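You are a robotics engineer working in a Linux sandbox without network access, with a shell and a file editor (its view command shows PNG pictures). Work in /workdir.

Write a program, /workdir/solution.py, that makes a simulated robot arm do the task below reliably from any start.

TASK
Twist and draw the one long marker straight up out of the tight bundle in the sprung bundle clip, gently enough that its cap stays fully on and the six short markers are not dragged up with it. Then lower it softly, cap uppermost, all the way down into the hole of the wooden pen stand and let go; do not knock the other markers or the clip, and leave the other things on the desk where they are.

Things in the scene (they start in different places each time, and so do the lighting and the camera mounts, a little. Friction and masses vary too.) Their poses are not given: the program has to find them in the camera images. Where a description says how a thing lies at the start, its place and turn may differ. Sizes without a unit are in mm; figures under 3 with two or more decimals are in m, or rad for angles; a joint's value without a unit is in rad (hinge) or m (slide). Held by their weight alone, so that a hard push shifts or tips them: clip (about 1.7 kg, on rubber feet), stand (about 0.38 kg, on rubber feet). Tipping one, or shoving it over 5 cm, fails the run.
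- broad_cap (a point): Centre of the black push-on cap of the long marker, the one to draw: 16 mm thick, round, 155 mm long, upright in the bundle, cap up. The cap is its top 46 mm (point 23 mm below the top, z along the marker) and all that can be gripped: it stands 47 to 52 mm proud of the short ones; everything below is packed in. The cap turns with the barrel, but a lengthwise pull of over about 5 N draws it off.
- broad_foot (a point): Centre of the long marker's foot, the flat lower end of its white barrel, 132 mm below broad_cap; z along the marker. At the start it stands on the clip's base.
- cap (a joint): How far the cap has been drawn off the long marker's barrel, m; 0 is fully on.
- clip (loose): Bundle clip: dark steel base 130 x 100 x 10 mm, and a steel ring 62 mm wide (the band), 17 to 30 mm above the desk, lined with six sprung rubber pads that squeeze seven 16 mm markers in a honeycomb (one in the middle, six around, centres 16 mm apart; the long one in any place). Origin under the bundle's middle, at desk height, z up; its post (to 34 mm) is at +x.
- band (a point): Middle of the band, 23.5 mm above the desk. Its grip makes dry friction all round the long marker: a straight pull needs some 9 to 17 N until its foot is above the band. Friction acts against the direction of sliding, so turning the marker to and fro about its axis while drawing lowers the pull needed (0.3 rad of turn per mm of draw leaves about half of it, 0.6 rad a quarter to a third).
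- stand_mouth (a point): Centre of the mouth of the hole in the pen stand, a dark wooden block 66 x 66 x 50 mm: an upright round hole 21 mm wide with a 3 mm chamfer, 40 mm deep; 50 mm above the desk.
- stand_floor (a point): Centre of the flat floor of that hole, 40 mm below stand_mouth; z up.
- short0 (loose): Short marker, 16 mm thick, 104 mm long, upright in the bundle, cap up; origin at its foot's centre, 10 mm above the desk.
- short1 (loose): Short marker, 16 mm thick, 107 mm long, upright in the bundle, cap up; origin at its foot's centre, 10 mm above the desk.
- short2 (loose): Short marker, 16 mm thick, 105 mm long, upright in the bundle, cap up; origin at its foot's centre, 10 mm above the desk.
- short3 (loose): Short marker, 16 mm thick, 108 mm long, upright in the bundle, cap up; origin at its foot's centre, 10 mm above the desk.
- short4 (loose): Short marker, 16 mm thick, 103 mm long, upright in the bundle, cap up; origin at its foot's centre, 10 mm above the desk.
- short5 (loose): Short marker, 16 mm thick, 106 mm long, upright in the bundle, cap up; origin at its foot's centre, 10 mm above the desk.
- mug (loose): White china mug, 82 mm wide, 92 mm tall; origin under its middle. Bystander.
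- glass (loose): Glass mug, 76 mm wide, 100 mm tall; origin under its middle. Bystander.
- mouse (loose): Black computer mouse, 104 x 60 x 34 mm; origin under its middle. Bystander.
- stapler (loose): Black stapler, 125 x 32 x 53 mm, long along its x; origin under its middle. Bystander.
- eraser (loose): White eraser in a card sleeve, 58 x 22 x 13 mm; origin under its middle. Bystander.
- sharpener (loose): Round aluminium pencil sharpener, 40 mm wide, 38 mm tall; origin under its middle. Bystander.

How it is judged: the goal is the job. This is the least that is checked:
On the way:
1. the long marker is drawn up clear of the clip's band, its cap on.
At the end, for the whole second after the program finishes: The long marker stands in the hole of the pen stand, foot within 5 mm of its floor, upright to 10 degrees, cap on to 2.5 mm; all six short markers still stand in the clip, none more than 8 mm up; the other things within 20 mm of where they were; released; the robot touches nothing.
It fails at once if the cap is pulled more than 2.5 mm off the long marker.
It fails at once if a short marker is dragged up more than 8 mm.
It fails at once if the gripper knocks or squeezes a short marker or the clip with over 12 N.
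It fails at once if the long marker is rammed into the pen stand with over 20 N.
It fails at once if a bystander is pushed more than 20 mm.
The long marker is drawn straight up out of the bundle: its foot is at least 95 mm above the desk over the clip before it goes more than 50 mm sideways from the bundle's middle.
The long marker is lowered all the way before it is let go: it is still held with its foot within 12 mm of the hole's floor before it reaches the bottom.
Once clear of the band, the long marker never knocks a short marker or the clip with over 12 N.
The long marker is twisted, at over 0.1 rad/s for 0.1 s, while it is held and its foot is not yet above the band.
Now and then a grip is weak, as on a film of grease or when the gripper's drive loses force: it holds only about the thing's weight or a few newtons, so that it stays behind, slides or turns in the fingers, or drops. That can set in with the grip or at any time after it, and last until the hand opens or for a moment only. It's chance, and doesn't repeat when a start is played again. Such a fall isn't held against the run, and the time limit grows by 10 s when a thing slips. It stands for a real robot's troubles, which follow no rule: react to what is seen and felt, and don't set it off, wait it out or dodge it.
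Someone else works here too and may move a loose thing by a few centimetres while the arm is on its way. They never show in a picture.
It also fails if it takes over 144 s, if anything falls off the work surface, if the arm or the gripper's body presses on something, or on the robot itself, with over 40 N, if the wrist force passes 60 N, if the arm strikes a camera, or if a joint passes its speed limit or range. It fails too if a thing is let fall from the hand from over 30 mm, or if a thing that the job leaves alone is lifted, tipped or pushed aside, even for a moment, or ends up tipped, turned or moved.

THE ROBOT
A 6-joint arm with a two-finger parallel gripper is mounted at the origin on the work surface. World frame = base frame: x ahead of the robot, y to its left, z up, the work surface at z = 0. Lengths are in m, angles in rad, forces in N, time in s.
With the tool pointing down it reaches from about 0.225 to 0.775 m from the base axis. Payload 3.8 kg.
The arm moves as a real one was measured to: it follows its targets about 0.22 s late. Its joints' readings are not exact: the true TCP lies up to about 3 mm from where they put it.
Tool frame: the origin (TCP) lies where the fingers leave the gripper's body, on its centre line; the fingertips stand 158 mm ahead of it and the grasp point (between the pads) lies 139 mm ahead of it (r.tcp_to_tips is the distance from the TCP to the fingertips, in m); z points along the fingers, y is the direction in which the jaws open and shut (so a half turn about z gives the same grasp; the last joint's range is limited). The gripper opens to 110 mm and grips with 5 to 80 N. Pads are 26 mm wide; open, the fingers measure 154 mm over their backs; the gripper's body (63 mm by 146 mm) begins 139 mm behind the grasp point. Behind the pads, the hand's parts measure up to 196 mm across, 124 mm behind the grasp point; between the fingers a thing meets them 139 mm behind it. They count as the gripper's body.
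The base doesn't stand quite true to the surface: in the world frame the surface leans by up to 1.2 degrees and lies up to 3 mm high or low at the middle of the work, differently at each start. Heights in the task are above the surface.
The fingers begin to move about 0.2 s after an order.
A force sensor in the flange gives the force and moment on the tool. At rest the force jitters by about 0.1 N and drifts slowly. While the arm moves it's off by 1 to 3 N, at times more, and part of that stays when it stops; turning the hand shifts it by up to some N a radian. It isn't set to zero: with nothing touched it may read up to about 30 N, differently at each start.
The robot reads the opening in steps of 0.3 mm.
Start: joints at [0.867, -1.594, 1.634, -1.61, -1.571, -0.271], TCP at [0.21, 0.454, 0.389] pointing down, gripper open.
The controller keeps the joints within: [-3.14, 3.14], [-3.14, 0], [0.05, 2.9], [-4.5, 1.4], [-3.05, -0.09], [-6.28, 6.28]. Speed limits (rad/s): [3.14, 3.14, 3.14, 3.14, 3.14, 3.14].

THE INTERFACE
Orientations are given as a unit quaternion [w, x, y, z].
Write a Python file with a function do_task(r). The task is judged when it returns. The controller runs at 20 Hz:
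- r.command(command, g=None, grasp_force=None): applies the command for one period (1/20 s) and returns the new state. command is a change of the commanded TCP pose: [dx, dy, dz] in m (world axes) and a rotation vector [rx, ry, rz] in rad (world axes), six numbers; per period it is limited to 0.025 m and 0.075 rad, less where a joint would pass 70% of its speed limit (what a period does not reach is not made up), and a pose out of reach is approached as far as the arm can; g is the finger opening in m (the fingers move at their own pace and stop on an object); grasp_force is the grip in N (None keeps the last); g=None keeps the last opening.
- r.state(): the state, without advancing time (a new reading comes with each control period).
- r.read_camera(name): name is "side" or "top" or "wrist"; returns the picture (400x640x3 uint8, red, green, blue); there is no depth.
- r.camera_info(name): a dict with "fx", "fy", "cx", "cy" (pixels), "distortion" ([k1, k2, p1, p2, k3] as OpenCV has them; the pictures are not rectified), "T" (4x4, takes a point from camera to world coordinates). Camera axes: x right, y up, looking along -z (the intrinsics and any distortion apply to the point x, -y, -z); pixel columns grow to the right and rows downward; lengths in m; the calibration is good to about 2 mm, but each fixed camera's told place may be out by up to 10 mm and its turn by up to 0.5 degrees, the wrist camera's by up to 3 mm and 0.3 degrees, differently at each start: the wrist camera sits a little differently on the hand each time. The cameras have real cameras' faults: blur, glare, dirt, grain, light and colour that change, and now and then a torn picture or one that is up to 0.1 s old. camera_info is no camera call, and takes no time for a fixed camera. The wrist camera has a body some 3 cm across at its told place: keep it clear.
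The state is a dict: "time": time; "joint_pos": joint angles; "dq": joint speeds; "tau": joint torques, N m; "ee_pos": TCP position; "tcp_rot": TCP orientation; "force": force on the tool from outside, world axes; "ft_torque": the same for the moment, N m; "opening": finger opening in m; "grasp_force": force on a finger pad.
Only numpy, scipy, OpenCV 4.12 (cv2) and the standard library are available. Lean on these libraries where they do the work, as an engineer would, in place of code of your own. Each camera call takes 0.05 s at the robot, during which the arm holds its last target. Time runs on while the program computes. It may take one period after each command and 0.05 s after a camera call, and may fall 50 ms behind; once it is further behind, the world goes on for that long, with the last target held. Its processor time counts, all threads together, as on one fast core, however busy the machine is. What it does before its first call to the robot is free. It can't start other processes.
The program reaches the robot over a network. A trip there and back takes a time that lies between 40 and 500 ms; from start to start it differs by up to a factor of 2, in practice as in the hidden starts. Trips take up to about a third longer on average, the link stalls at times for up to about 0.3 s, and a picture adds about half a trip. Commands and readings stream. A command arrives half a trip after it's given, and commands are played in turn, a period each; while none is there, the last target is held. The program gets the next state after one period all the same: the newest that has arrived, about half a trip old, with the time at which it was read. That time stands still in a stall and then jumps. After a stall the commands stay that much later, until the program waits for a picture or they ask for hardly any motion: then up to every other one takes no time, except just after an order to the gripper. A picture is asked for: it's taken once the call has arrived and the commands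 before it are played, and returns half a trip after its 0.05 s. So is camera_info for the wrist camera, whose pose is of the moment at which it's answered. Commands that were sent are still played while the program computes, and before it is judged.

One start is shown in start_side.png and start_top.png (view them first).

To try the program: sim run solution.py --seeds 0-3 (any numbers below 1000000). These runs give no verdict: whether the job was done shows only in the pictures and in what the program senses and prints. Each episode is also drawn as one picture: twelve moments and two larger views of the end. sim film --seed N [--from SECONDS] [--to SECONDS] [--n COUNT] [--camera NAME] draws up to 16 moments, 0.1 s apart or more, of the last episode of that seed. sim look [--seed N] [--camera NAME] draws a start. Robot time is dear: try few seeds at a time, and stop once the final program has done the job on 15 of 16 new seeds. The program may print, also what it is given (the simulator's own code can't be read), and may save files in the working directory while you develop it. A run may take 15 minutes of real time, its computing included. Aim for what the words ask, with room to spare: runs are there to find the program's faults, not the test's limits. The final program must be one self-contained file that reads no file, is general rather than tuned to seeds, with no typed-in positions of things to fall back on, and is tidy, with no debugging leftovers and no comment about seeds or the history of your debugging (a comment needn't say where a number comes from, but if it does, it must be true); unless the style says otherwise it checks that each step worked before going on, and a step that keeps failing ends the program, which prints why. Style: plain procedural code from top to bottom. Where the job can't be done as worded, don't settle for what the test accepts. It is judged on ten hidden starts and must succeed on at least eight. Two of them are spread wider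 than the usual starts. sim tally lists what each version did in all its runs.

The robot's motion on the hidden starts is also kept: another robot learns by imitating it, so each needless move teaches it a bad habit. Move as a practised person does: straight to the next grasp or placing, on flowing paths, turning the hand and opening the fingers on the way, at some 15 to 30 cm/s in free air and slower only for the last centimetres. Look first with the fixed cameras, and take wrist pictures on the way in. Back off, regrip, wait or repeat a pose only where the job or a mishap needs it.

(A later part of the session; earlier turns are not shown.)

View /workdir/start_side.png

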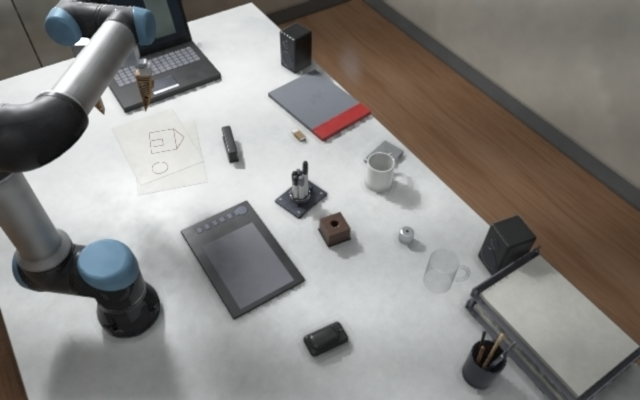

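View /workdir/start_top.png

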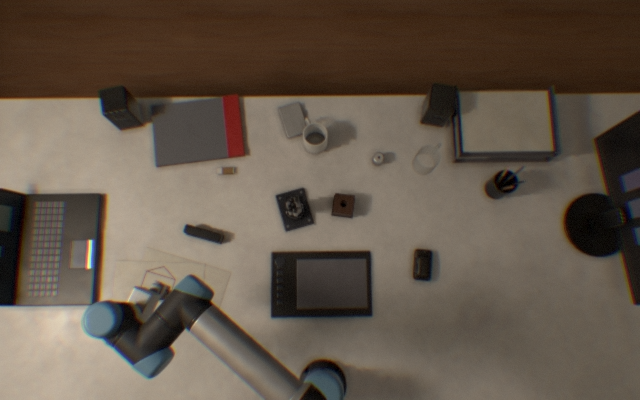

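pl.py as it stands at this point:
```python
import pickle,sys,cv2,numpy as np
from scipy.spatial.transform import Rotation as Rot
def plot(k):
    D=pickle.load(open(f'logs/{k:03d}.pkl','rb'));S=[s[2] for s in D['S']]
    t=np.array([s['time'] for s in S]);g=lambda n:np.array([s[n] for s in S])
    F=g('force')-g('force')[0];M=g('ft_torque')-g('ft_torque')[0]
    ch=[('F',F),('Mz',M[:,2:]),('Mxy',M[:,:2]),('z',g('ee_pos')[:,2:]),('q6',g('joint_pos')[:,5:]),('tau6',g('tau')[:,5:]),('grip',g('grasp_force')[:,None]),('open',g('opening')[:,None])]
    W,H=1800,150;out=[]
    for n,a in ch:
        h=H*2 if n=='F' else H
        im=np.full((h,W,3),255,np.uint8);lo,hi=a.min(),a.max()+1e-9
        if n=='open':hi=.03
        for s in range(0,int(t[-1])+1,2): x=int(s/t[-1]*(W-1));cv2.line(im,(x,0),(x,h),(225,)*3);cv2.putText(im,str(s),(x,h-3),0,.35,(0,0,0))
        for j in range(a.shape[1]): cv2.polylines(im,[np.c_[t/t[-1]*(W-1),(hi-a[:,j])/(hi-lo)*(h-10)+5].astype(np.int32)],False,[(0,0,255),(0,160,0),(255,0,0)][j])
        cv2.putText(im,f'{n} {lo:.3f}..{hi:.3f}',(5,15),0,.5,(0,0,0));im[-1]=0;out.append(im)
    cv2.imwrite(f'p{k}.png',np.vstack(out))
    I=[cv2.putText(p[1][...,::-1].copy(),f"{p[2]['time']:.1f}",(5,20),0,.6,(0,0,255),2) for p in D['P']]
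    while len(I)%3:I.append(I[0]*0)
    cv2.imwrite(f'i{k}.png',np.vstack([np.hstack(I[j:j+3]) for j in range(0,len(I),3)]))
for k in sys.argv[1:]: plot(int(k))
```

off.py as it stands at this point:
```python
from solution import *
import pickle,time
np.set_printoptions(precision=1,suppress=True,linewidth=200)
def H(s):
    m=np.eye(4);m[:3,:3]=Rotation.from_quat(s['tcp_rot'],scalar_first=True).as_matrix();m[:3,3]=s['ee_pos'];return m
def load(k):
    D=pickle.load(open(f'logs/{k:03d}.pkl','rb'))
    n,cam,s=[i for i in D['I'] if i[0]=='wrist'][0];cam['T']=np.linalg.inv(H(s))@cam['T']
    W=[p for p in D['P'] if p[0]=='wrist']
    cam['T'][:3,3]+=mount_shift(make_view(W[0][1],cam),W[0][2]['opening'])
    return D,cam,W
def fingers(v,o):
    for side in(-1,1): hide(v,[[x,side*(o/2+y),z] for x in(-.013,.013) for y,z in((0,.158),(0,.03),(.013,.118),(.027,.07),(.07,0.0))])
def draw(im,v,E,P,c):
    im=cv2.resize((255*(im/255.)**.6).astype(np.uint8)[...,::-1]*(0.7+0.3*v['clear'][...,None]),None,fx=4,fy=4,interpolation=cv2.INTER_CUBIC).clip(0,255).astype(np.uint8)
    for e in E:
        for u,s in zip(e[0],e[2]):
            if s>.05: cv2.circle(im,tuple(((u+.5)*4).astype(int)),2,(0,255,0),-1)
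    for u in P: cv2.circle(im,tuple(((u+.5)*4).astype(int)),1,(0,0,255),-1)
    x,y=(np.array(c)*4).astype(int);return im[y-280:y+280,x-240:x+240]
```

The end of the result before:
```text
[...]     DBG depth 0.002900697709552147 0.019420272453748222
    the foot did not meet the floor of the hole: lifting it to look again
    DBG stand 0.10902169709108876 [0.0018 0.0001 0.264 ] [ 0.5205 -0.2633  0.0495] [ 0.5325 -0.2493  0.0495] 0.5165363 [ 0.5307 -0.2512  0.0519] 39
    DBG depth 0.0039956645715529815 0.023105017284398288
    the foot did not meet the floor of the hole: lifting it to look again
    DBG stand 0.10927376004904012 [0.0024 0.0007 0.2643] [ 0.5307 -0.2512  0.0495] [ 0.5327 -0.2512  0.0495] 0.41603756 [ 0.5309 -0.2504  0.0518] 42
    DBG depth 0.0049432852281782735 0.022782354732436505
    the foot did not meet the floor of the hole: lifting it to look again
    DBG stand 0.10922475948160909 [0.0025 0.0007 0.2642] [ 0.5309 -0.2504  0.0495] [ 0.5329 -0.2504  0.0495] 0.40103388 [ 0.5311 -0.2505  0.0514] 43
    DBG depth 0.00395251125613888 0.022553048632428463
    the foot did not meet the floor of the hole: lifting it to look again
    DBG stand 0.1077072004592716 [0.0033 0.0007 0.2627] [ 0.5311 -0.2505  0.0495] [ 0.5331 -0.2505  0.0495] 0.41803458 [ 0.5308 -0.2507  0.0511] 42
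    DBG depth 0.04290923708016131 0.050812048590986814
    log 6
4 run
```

```bash
cd /workdir; python3 pl.py 3 6; cat > t5.py <<'E'
from off import *
D,cam,W=pickle.load(open('logs/006.pkl','rb')),0,0
W=[p for p in D['P'] if p[0]=='wrist']
cv2.imwrite('m0.png',np.hstack([cv2.resize((255*(w[1][135:285,275:375,::-1]/255.)**.6).astype(np.uint8),None,fx=3.2,fy=3.2,interpolation=cv2.INTER_CUBIC) for w in W[-6:]]))
E
python3 t5.py
```

View /workdir/p3.png

View /workdir/p6.png

View /workdir/m0.png

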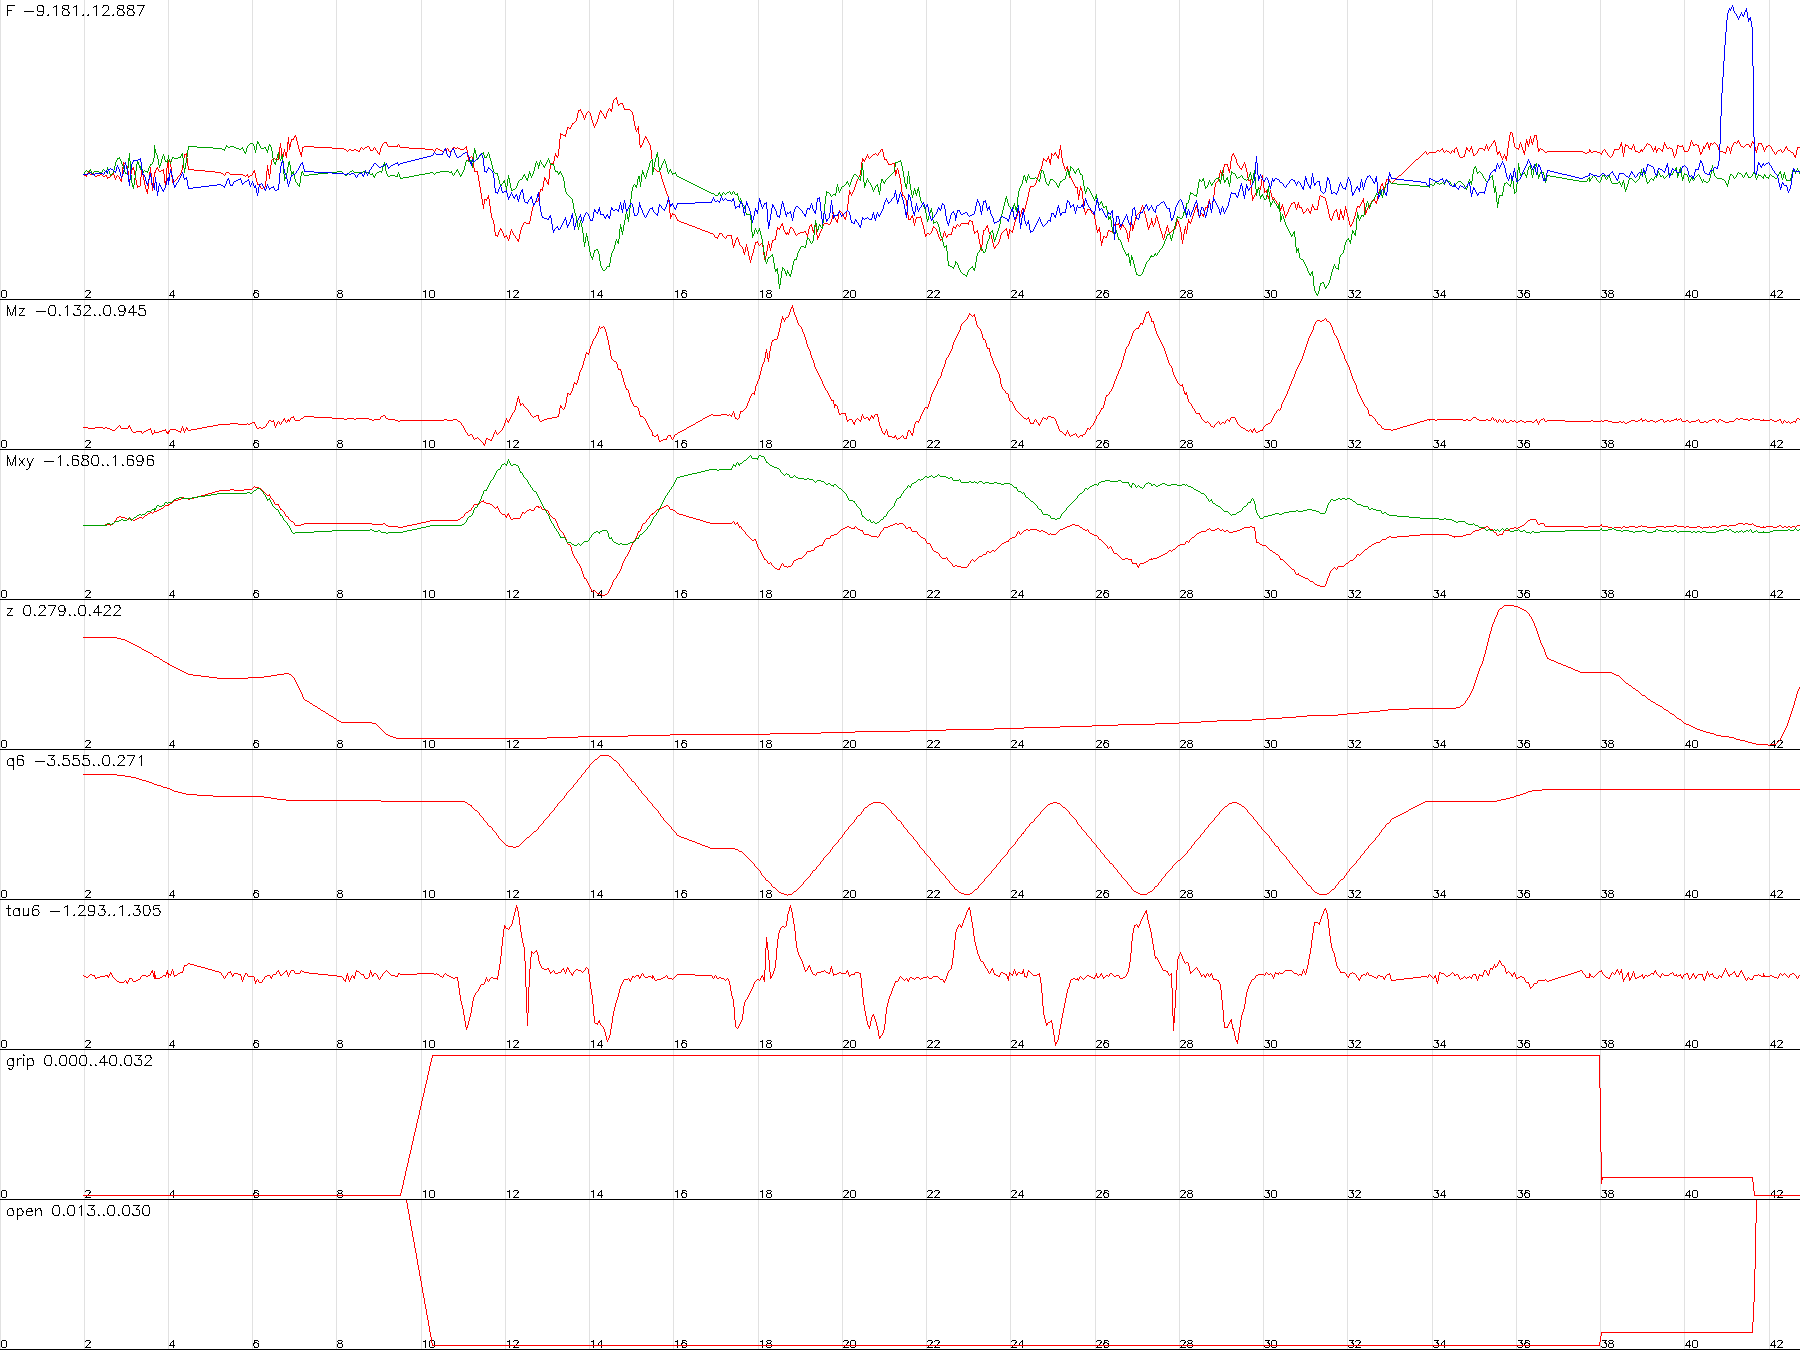

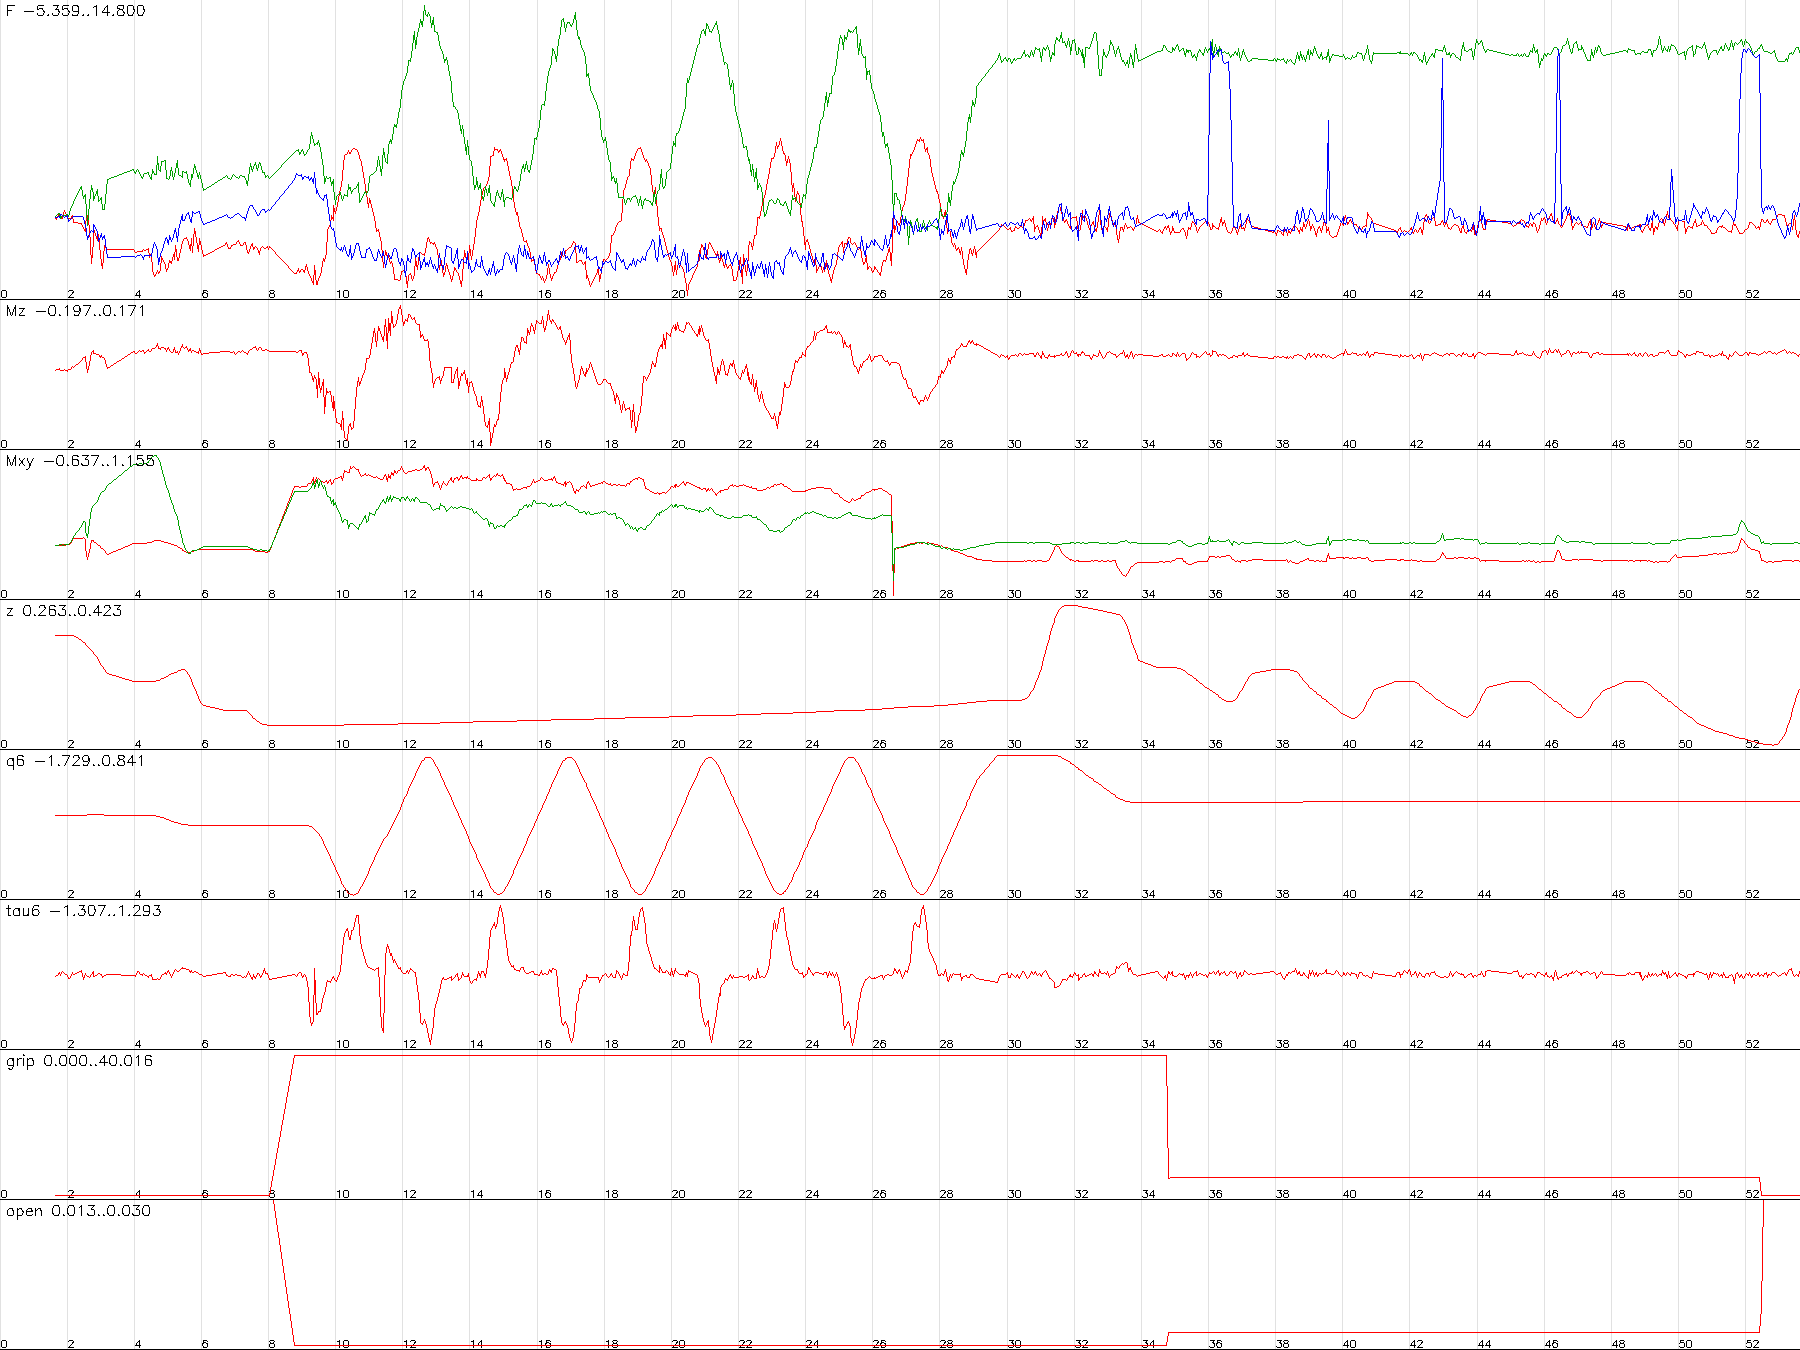

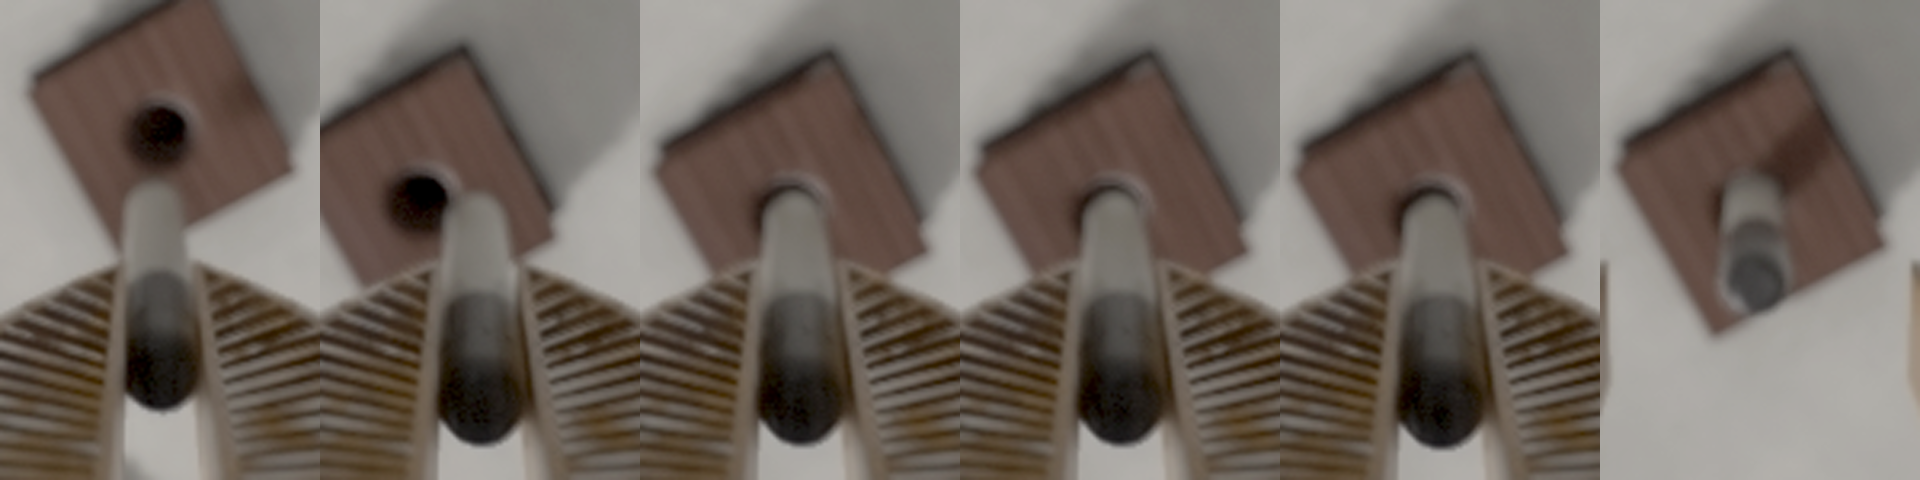

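```bash
cd /workdir; cat > an.py <<'E'
from off import *
import sys
np.set_printoptions(precision=2,suppress=True,linewidth=220)
for k in map(int,sys.argv[1:]):
    D=pickle.load(open(f'logs/{k:03d}.pkl','rb'));S=[s[2] for s in D['S']]
    g=lambda n:np.array([s[n] for s in S]);t=g('time');q=g('joint_pos')[:,5];dq=g('dq')[:,5];M=g('ft_torque');F=g('force');gf=g('grasp_force');z=g('ee_pos')[:,2]
    i0=np.argmax(gf>20);R=Rotation.from_quat(g('tcp_rot'),scalar_first=True)
    tw=np.where((np.arange(len(t))>i0)&(abs(dq)>.6)&(z<z[i0]+.033)&(np.maximum.accumulate(z*(np.arange(len(t))>i0))<z[i0]+.04))[0]
    sw=np.split(tw,np.where(np.diff(np.sign(dq[tw]))!=0)[0]+1)
    out=[];fz=[]
    for a,b in zip(sw,sw[1:]):
        lo,hi=max(q[a].min(),q[b].min()),min(q[a].max(),q[b].max());x=np.linspace(lo,hi,20)
        f=lambda a:np.interp(x,np.sort(q[a]),M[a,2][np.argsort(q[a])])
        out.append(np.median(f(a)-f(b))/2*np.sign(dq[a[0]]))
    print(k,'h',np.array([z[a[-1]]-z[i0] for a in sw])*1e3);print('  drag',np.array(out)*100);print('  Fz',np.array([F[a,2].mean()-F[sw[-1],2].mean() for a in sw]))
    a=np.concatenate(sw[:4]);m=(M[a,0]+1j*M[a,1])-(M[i0-2,0]+1j*M[i0-2,1]);f=m*1j
    xt=R[a].apply([1,0,0]);e=xt[:,0]+1j*xt[:,1]
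    c=np.linalg.lstsq(np.c_[e,e*0+1],f,rcond=None)[0];x0=R[i0].apply([1,0,0]);x0=x0[0]+1j*x0[1]
    print('  rotating (tool x, -y)',c[0].round(2),'fixed',(c[1]/x0).round(2),'at grip',(((M[i0+3,0]-M[i0-2,0])+1j*(M[i0+3,1]-M[i0-2,1]))*1j/x0).round(2))
    li=np.where((gf<10)&(gf>2)&(np.arange(len(t))>tw[-1]))[0]
    if len(li):
        m=M[li]-M[li[0]];hit=F[li,2]-F[li[0],2]
        for j in range(5,len(li)-1,6): print('     ',round(t[li[j]],1),round(z[li[j]]*1e3),round(hit[j],1),R[li[j]].inv().apply(np.cross(m[j],[0,0,-1.]))[:2],end=';')
        print()
E
python3 an.py 0 1 2 3 4 5 6
```

```text
0 h [ 0.75  3.18  5.76  8.24 10.89 13.38 16.04 18.59 21.24 22.07]
  drag [8.38 7.77 7.57 7.1  6.43 5.53 4.31 2.17 0.03]
  Fz [-0.76 -1.99 -2.23 -2.14 -1.92 -1.69 -1.27 -0.79 -0.06  0.  ]
  rotating (tool x, -y) (0.23-0.01j) fixed (-0.28-0.07j) at grip (0.04-0.19j)
      40.1 342 -0.1 [ 0.01 -0.06];      40.4 342 0.1 [ 0.01 -0.06];      40.8 341 0.3 [ 0.01 -0.06];      41.0 339 0.0 [ 0.01 -0.06];      41.4 333 -0.5 [ 0.   -0.06];      41.6 327 -0.1 [ 0.01 -0.05];      41.9 322 12.7 [0.18 0.  ];      42.2 316 11.2 [ 0.17 -0.01];      42.6 310 12.1 [ 0.19 -0.01];      42.9 304 10.9 [ 0.22 -0.03];      43.2 298 12.5 [ 0.26 -0.  ];      43.4 293 11.7 [ 0.29 -0.01];      44.3 286 12.4 [0.33 0.03];      44.5 286 12.5 [0.33 0.03];
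1 h [ 0.93  3.24  5.96  8.36 11.09 13.46 16.21 18.58 21.3  22.01]
  drag [4.   3.61 3.39 3.09 3.01 2.92 2.47 2.04 1.83]
  Fz [-0.44 -0.9  -1.47 -0.87 -1.19 -1.02 -0.72 -0.44 -0.59  0.  ]
  rotating (tool x, -y) (0.96+0.21j) fixed (-1.08-0.73j) at grip (0.05-0.58j)
      39.2 342 0.0 [ 0. -0.];      39.5 342 -0.0 [0. 0.];      39.8 341 -0.2 [-0.   -0.01];      40.1 336 -0.4 [ 0. -0.];      40.4 332 -0.5 [ 0. -0.];      40.7 325 -0.3 [ 0.   -0.01];      41.0 321 14.1 [0.05 0.06];      41.3 316 14.5 [0.05 0.08];      41.6 308 13.0 [0.04 0.09];      41.9 302 13.2 [0.05 0.16];      42.2 296 13.5 [0.05 0.24];      42.5 291 13.9 [0.06 0.34];      43.4 286 13.6 [0.05 0.42];      43.7 286 13.7 [0.06 0.42];
2 h [ 0.58  3.13  5.61  8.24 10.73 13.39 15.86 18.57 21.09 21.97]
  drag [9.67 8.28 8.18 7.63 6.81 5.92 5.13 2.72 0.28]
  Fz [-0.29 -2.88 -2.78 -3.04 -2.68 -2.32 -1.99 -1.6  -0.2   0.  ]
  rotating (tool x, -y) (-0.54-0.03j) fixed (0.42-0.38j) at grip (-0.06-0.5j)
      40.6 342 -0.0 [ 0.01 -0.06];      40.8 342 0.0 [ 0.01 -0.05];      41.2 342 -0.3 [ 0.02 -0.06];      41.4 338 -0.6 [ 0.02 -0.07];      41.8 332 0.3 [ 0.01 -0.07];      42.1 326 0.3 [ 0.04 -0.06];      42.4 320 0.5 [ 0.05 -0.08];      42.6 315 0.3 [ 0.05 -0.1 ];      43.0 309 -0.4 [ 0.05 -0.09];      43.2 304 -0.4 [ 0.06 -0.09];      43.6 296 0.6 [ 0.05 -0.1 ];      43.8 292 0.2 [ 0.07 -0.11];      44.7 286 13.2 [ 0.03 -0.03];      45.0 286 13.1 [ 0.02 -0.02];
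3 h [ 0.31  2.62  5.27  7.53  9.55 12.14 15.08 18.91 24.15 29.82]
  drag [8.09 7.79 6.85 6.17 6.16 5.64 4.84 3.   0.46]
  Fz [ 1.02 -2.09 -1.78 -2.13 -1.68 -2.3  -1.98 -1.72  0.31  0.  ]
  rotating (tool x, -y) (-1.01-0.28j) fixed (1.11+0.2j) at grip (0.03-0.23j)
      38.2 353 0.1 [ 0.03 -0.05];      38.6 345 0.1 [-0.01 -0.06];      38.8 335 -0.2 [-0.02 -0.08];      39.1 327 0.8 [-0.05 -0.11];      39.4 318 0.4 [-0.03 -0.06];      39.8 309 0.3 [-0.03 -0.05];      40.0 300 0.5 [-0.03 -0.07];      40.4 294 1.1 [-0.03 -0.1 ];      40.6 291 0.3 [-0.04 -0.1 ];      41.0 288 10.4 [-0.   -0.02];      41.2 285 12.2 [-0.08 -0.03];      41.6 281 12.0 [-0.04 -0.  ];
4 h [ 0.58  2.58  5.53  7.66 10.82 13.53 16.83 21.08 26.86]
  drag [7.94 6.88 6.46 6.04 5.49 4.85 3.37 1.33]
  Fz [-0.43 -1.54 -1.92 -1.9  -1.73 -2.08 -2.16 -0.92  0.  ]
  rotating (tool x, -y) -0.02j fixed (-0.03-0.1j) at grip (0.04-0.2j)
      37.0 354 0.4 [ 0.07 -0.  ];      37.3 346 -0.5 [-0.02  0.03];      37.6 336 0.3 [-0.    0.02];      37.9 327 0.2 [0.01 0.03];      38.2 318 0.0 [ 0.03 -0.  ];      38.5 309 0.4 [0.03 0.  ];      38.8 302 0.3 [0.02 0.02];      39.1 298 0.2 [0.03 0.  ];      39.4 294 0.3 [ 0.02 -0.  ];      39.8 290 0.0 [ 0.01 -0.  ];      40.0 288 11.4 [ 0.04 -0.05];      40.3 285 11.6 [ 0.06 -0.01];
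5 h [ 0.81  2.7   5.87  7.83 11.04 13.8  17.   21.1  25.87]
  drag [3.08 3.12 2.85 2.63 2.18 1.94 1.81 1.34]
  Fz [ 0.75  0.16 -0.02  0.12  0.06 -0.24 -0.08 -0.15  0.  ]
  rotating (tool x, -y) (0.46+0.09j) fixed (-0.48-0.08j) at grip (0.01-0.04j)
      41.0 355 0.2 [0.06 0.  ];      41.3 345 0.4 [-0.03 -0.01];      41.6 336 0.2 [ 0.01 -0.02];      41.9 328 -0.7 [-0.01  0.01];      42.2 319 -0.1 [-0.01 -0.01];      42.5 312 -0.2 [-0.01 -0.  ];      42.8 302 0.1 [-0.01 -0.  ];      43.1 298 0.4 [ 0.   -0.01];      43.4 295 0.0 [-0.   -0.02];      43.6 293 8.4 [-0.04 -0.08];      44.0 289 9.8 [-0.02 -0.08];      44.3 286 10.8 [-0.02 -0.07];
6 h [ 0.43  2.38  4.5   6.56  8.66 10.97 13.73 17.17 21.51 26.85]
  drag [7.82 7.   6.72 6.53 6.2  5.74 5.13 3.17 0.79]
  Fz [ 0.51 -1.97 -2.54 -2.2  -2.26 -1.97 -2.58 -2.17 -0.66  0.  ]
  rotating (tool x, -y) (0.09+0.05j) fixed (-0.17-1.12j) at grip (0.12-1.11j)
      35.0 351 0.1 [0.05 0.01];      35.4 346 -0.2 [-0.03  0.  ];      35.6 338 -0.5 [-0.01  0.  ];      36.0 327 -0.6 [ 0.01 -0.  ];      36.2 322 11.3 [0.06 0.03];      36.5 313 10.8 [0.08 0.04];      36.9 318 -0.8 [0.02 0.01];      37.2 337 -0.1 [0.01 0.  ];      38.0 349 -0.7 [0.02 0.01];      38.3 349 -0.7 [0.02 0.01];      38.6 346 0.5 [ 0.01 -0.03];      39.0 331 -0.0 [0.01 0.04];      39.3 321 -0.3 [0.01 0.01];      39.5 313 0.3 [0.05 0.  ];      39.8 305 0.1 [0.07 0.01];      40.1 295 -0.1 [0.07 0.01];      40.4 296 -1.1 [0.07 0.01];      40.8 313 -1.0 [0.06 0.02];      41.6 336 -1.2 [0.02 0.02];      41.9 336 -1.1 [0.02 0.01];      42.2 333 0.3 [0.01 0.  ];      42.6 323 0.0 [ 0.01 -0.  ];      42.8 317 0.5 [ 0.01 -0.  ];      43.2 306 0.1 [ 0.07 -0.  ];      43.4 299 0.1 [0.09 0.  ];      43.7 295 -0.4 [0.07 0.  ];      44.0 311 -0.6 [0.07 0.01];      44.3 329 -0.3 [0.02 0.01];      45.3 336 -0.3 [0.01 0.01];      45.5 336 -0.5 [0.02 0.  ];      45.9 327 0.2 [-0. -0.];      46.2 318 -0.1 [0. 0.];      46.4 311 11.6 [0.17 0.05];      46.8 300 0.7 [0.04 0.  ];      47.0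 294 -0.2 [0.04 0.01];      47.4 306 -1.3 [0.04 0.02];      47.7 320 -0.8 [0.02 0.01];      48.6 335 -0.6 [0.02 0.01];      48.9 335 -0.9 [0.02 0.  ];      49.2 331 0.1 [0.01 0.01];      49.5 320 -0.4 [0.01 0.  ];      49.7 313 -0.2 [ 0.01 -0.  ];      50.0 305 -0.2 [0.07 0.01];      50.3 296 -0.5 [0.1  0.01];      50.7 286 -0.1 [0.11 0.02];      50.9 281 -0.2 [0.13 0.02];      51.3 277 0.0 [0.14 0.02];      51.6 273 0.0 [0.16 0.02];      51.9 271 10.9 [0.42 0.05];      52.2 267 11.4 [0.21 0.05];
```

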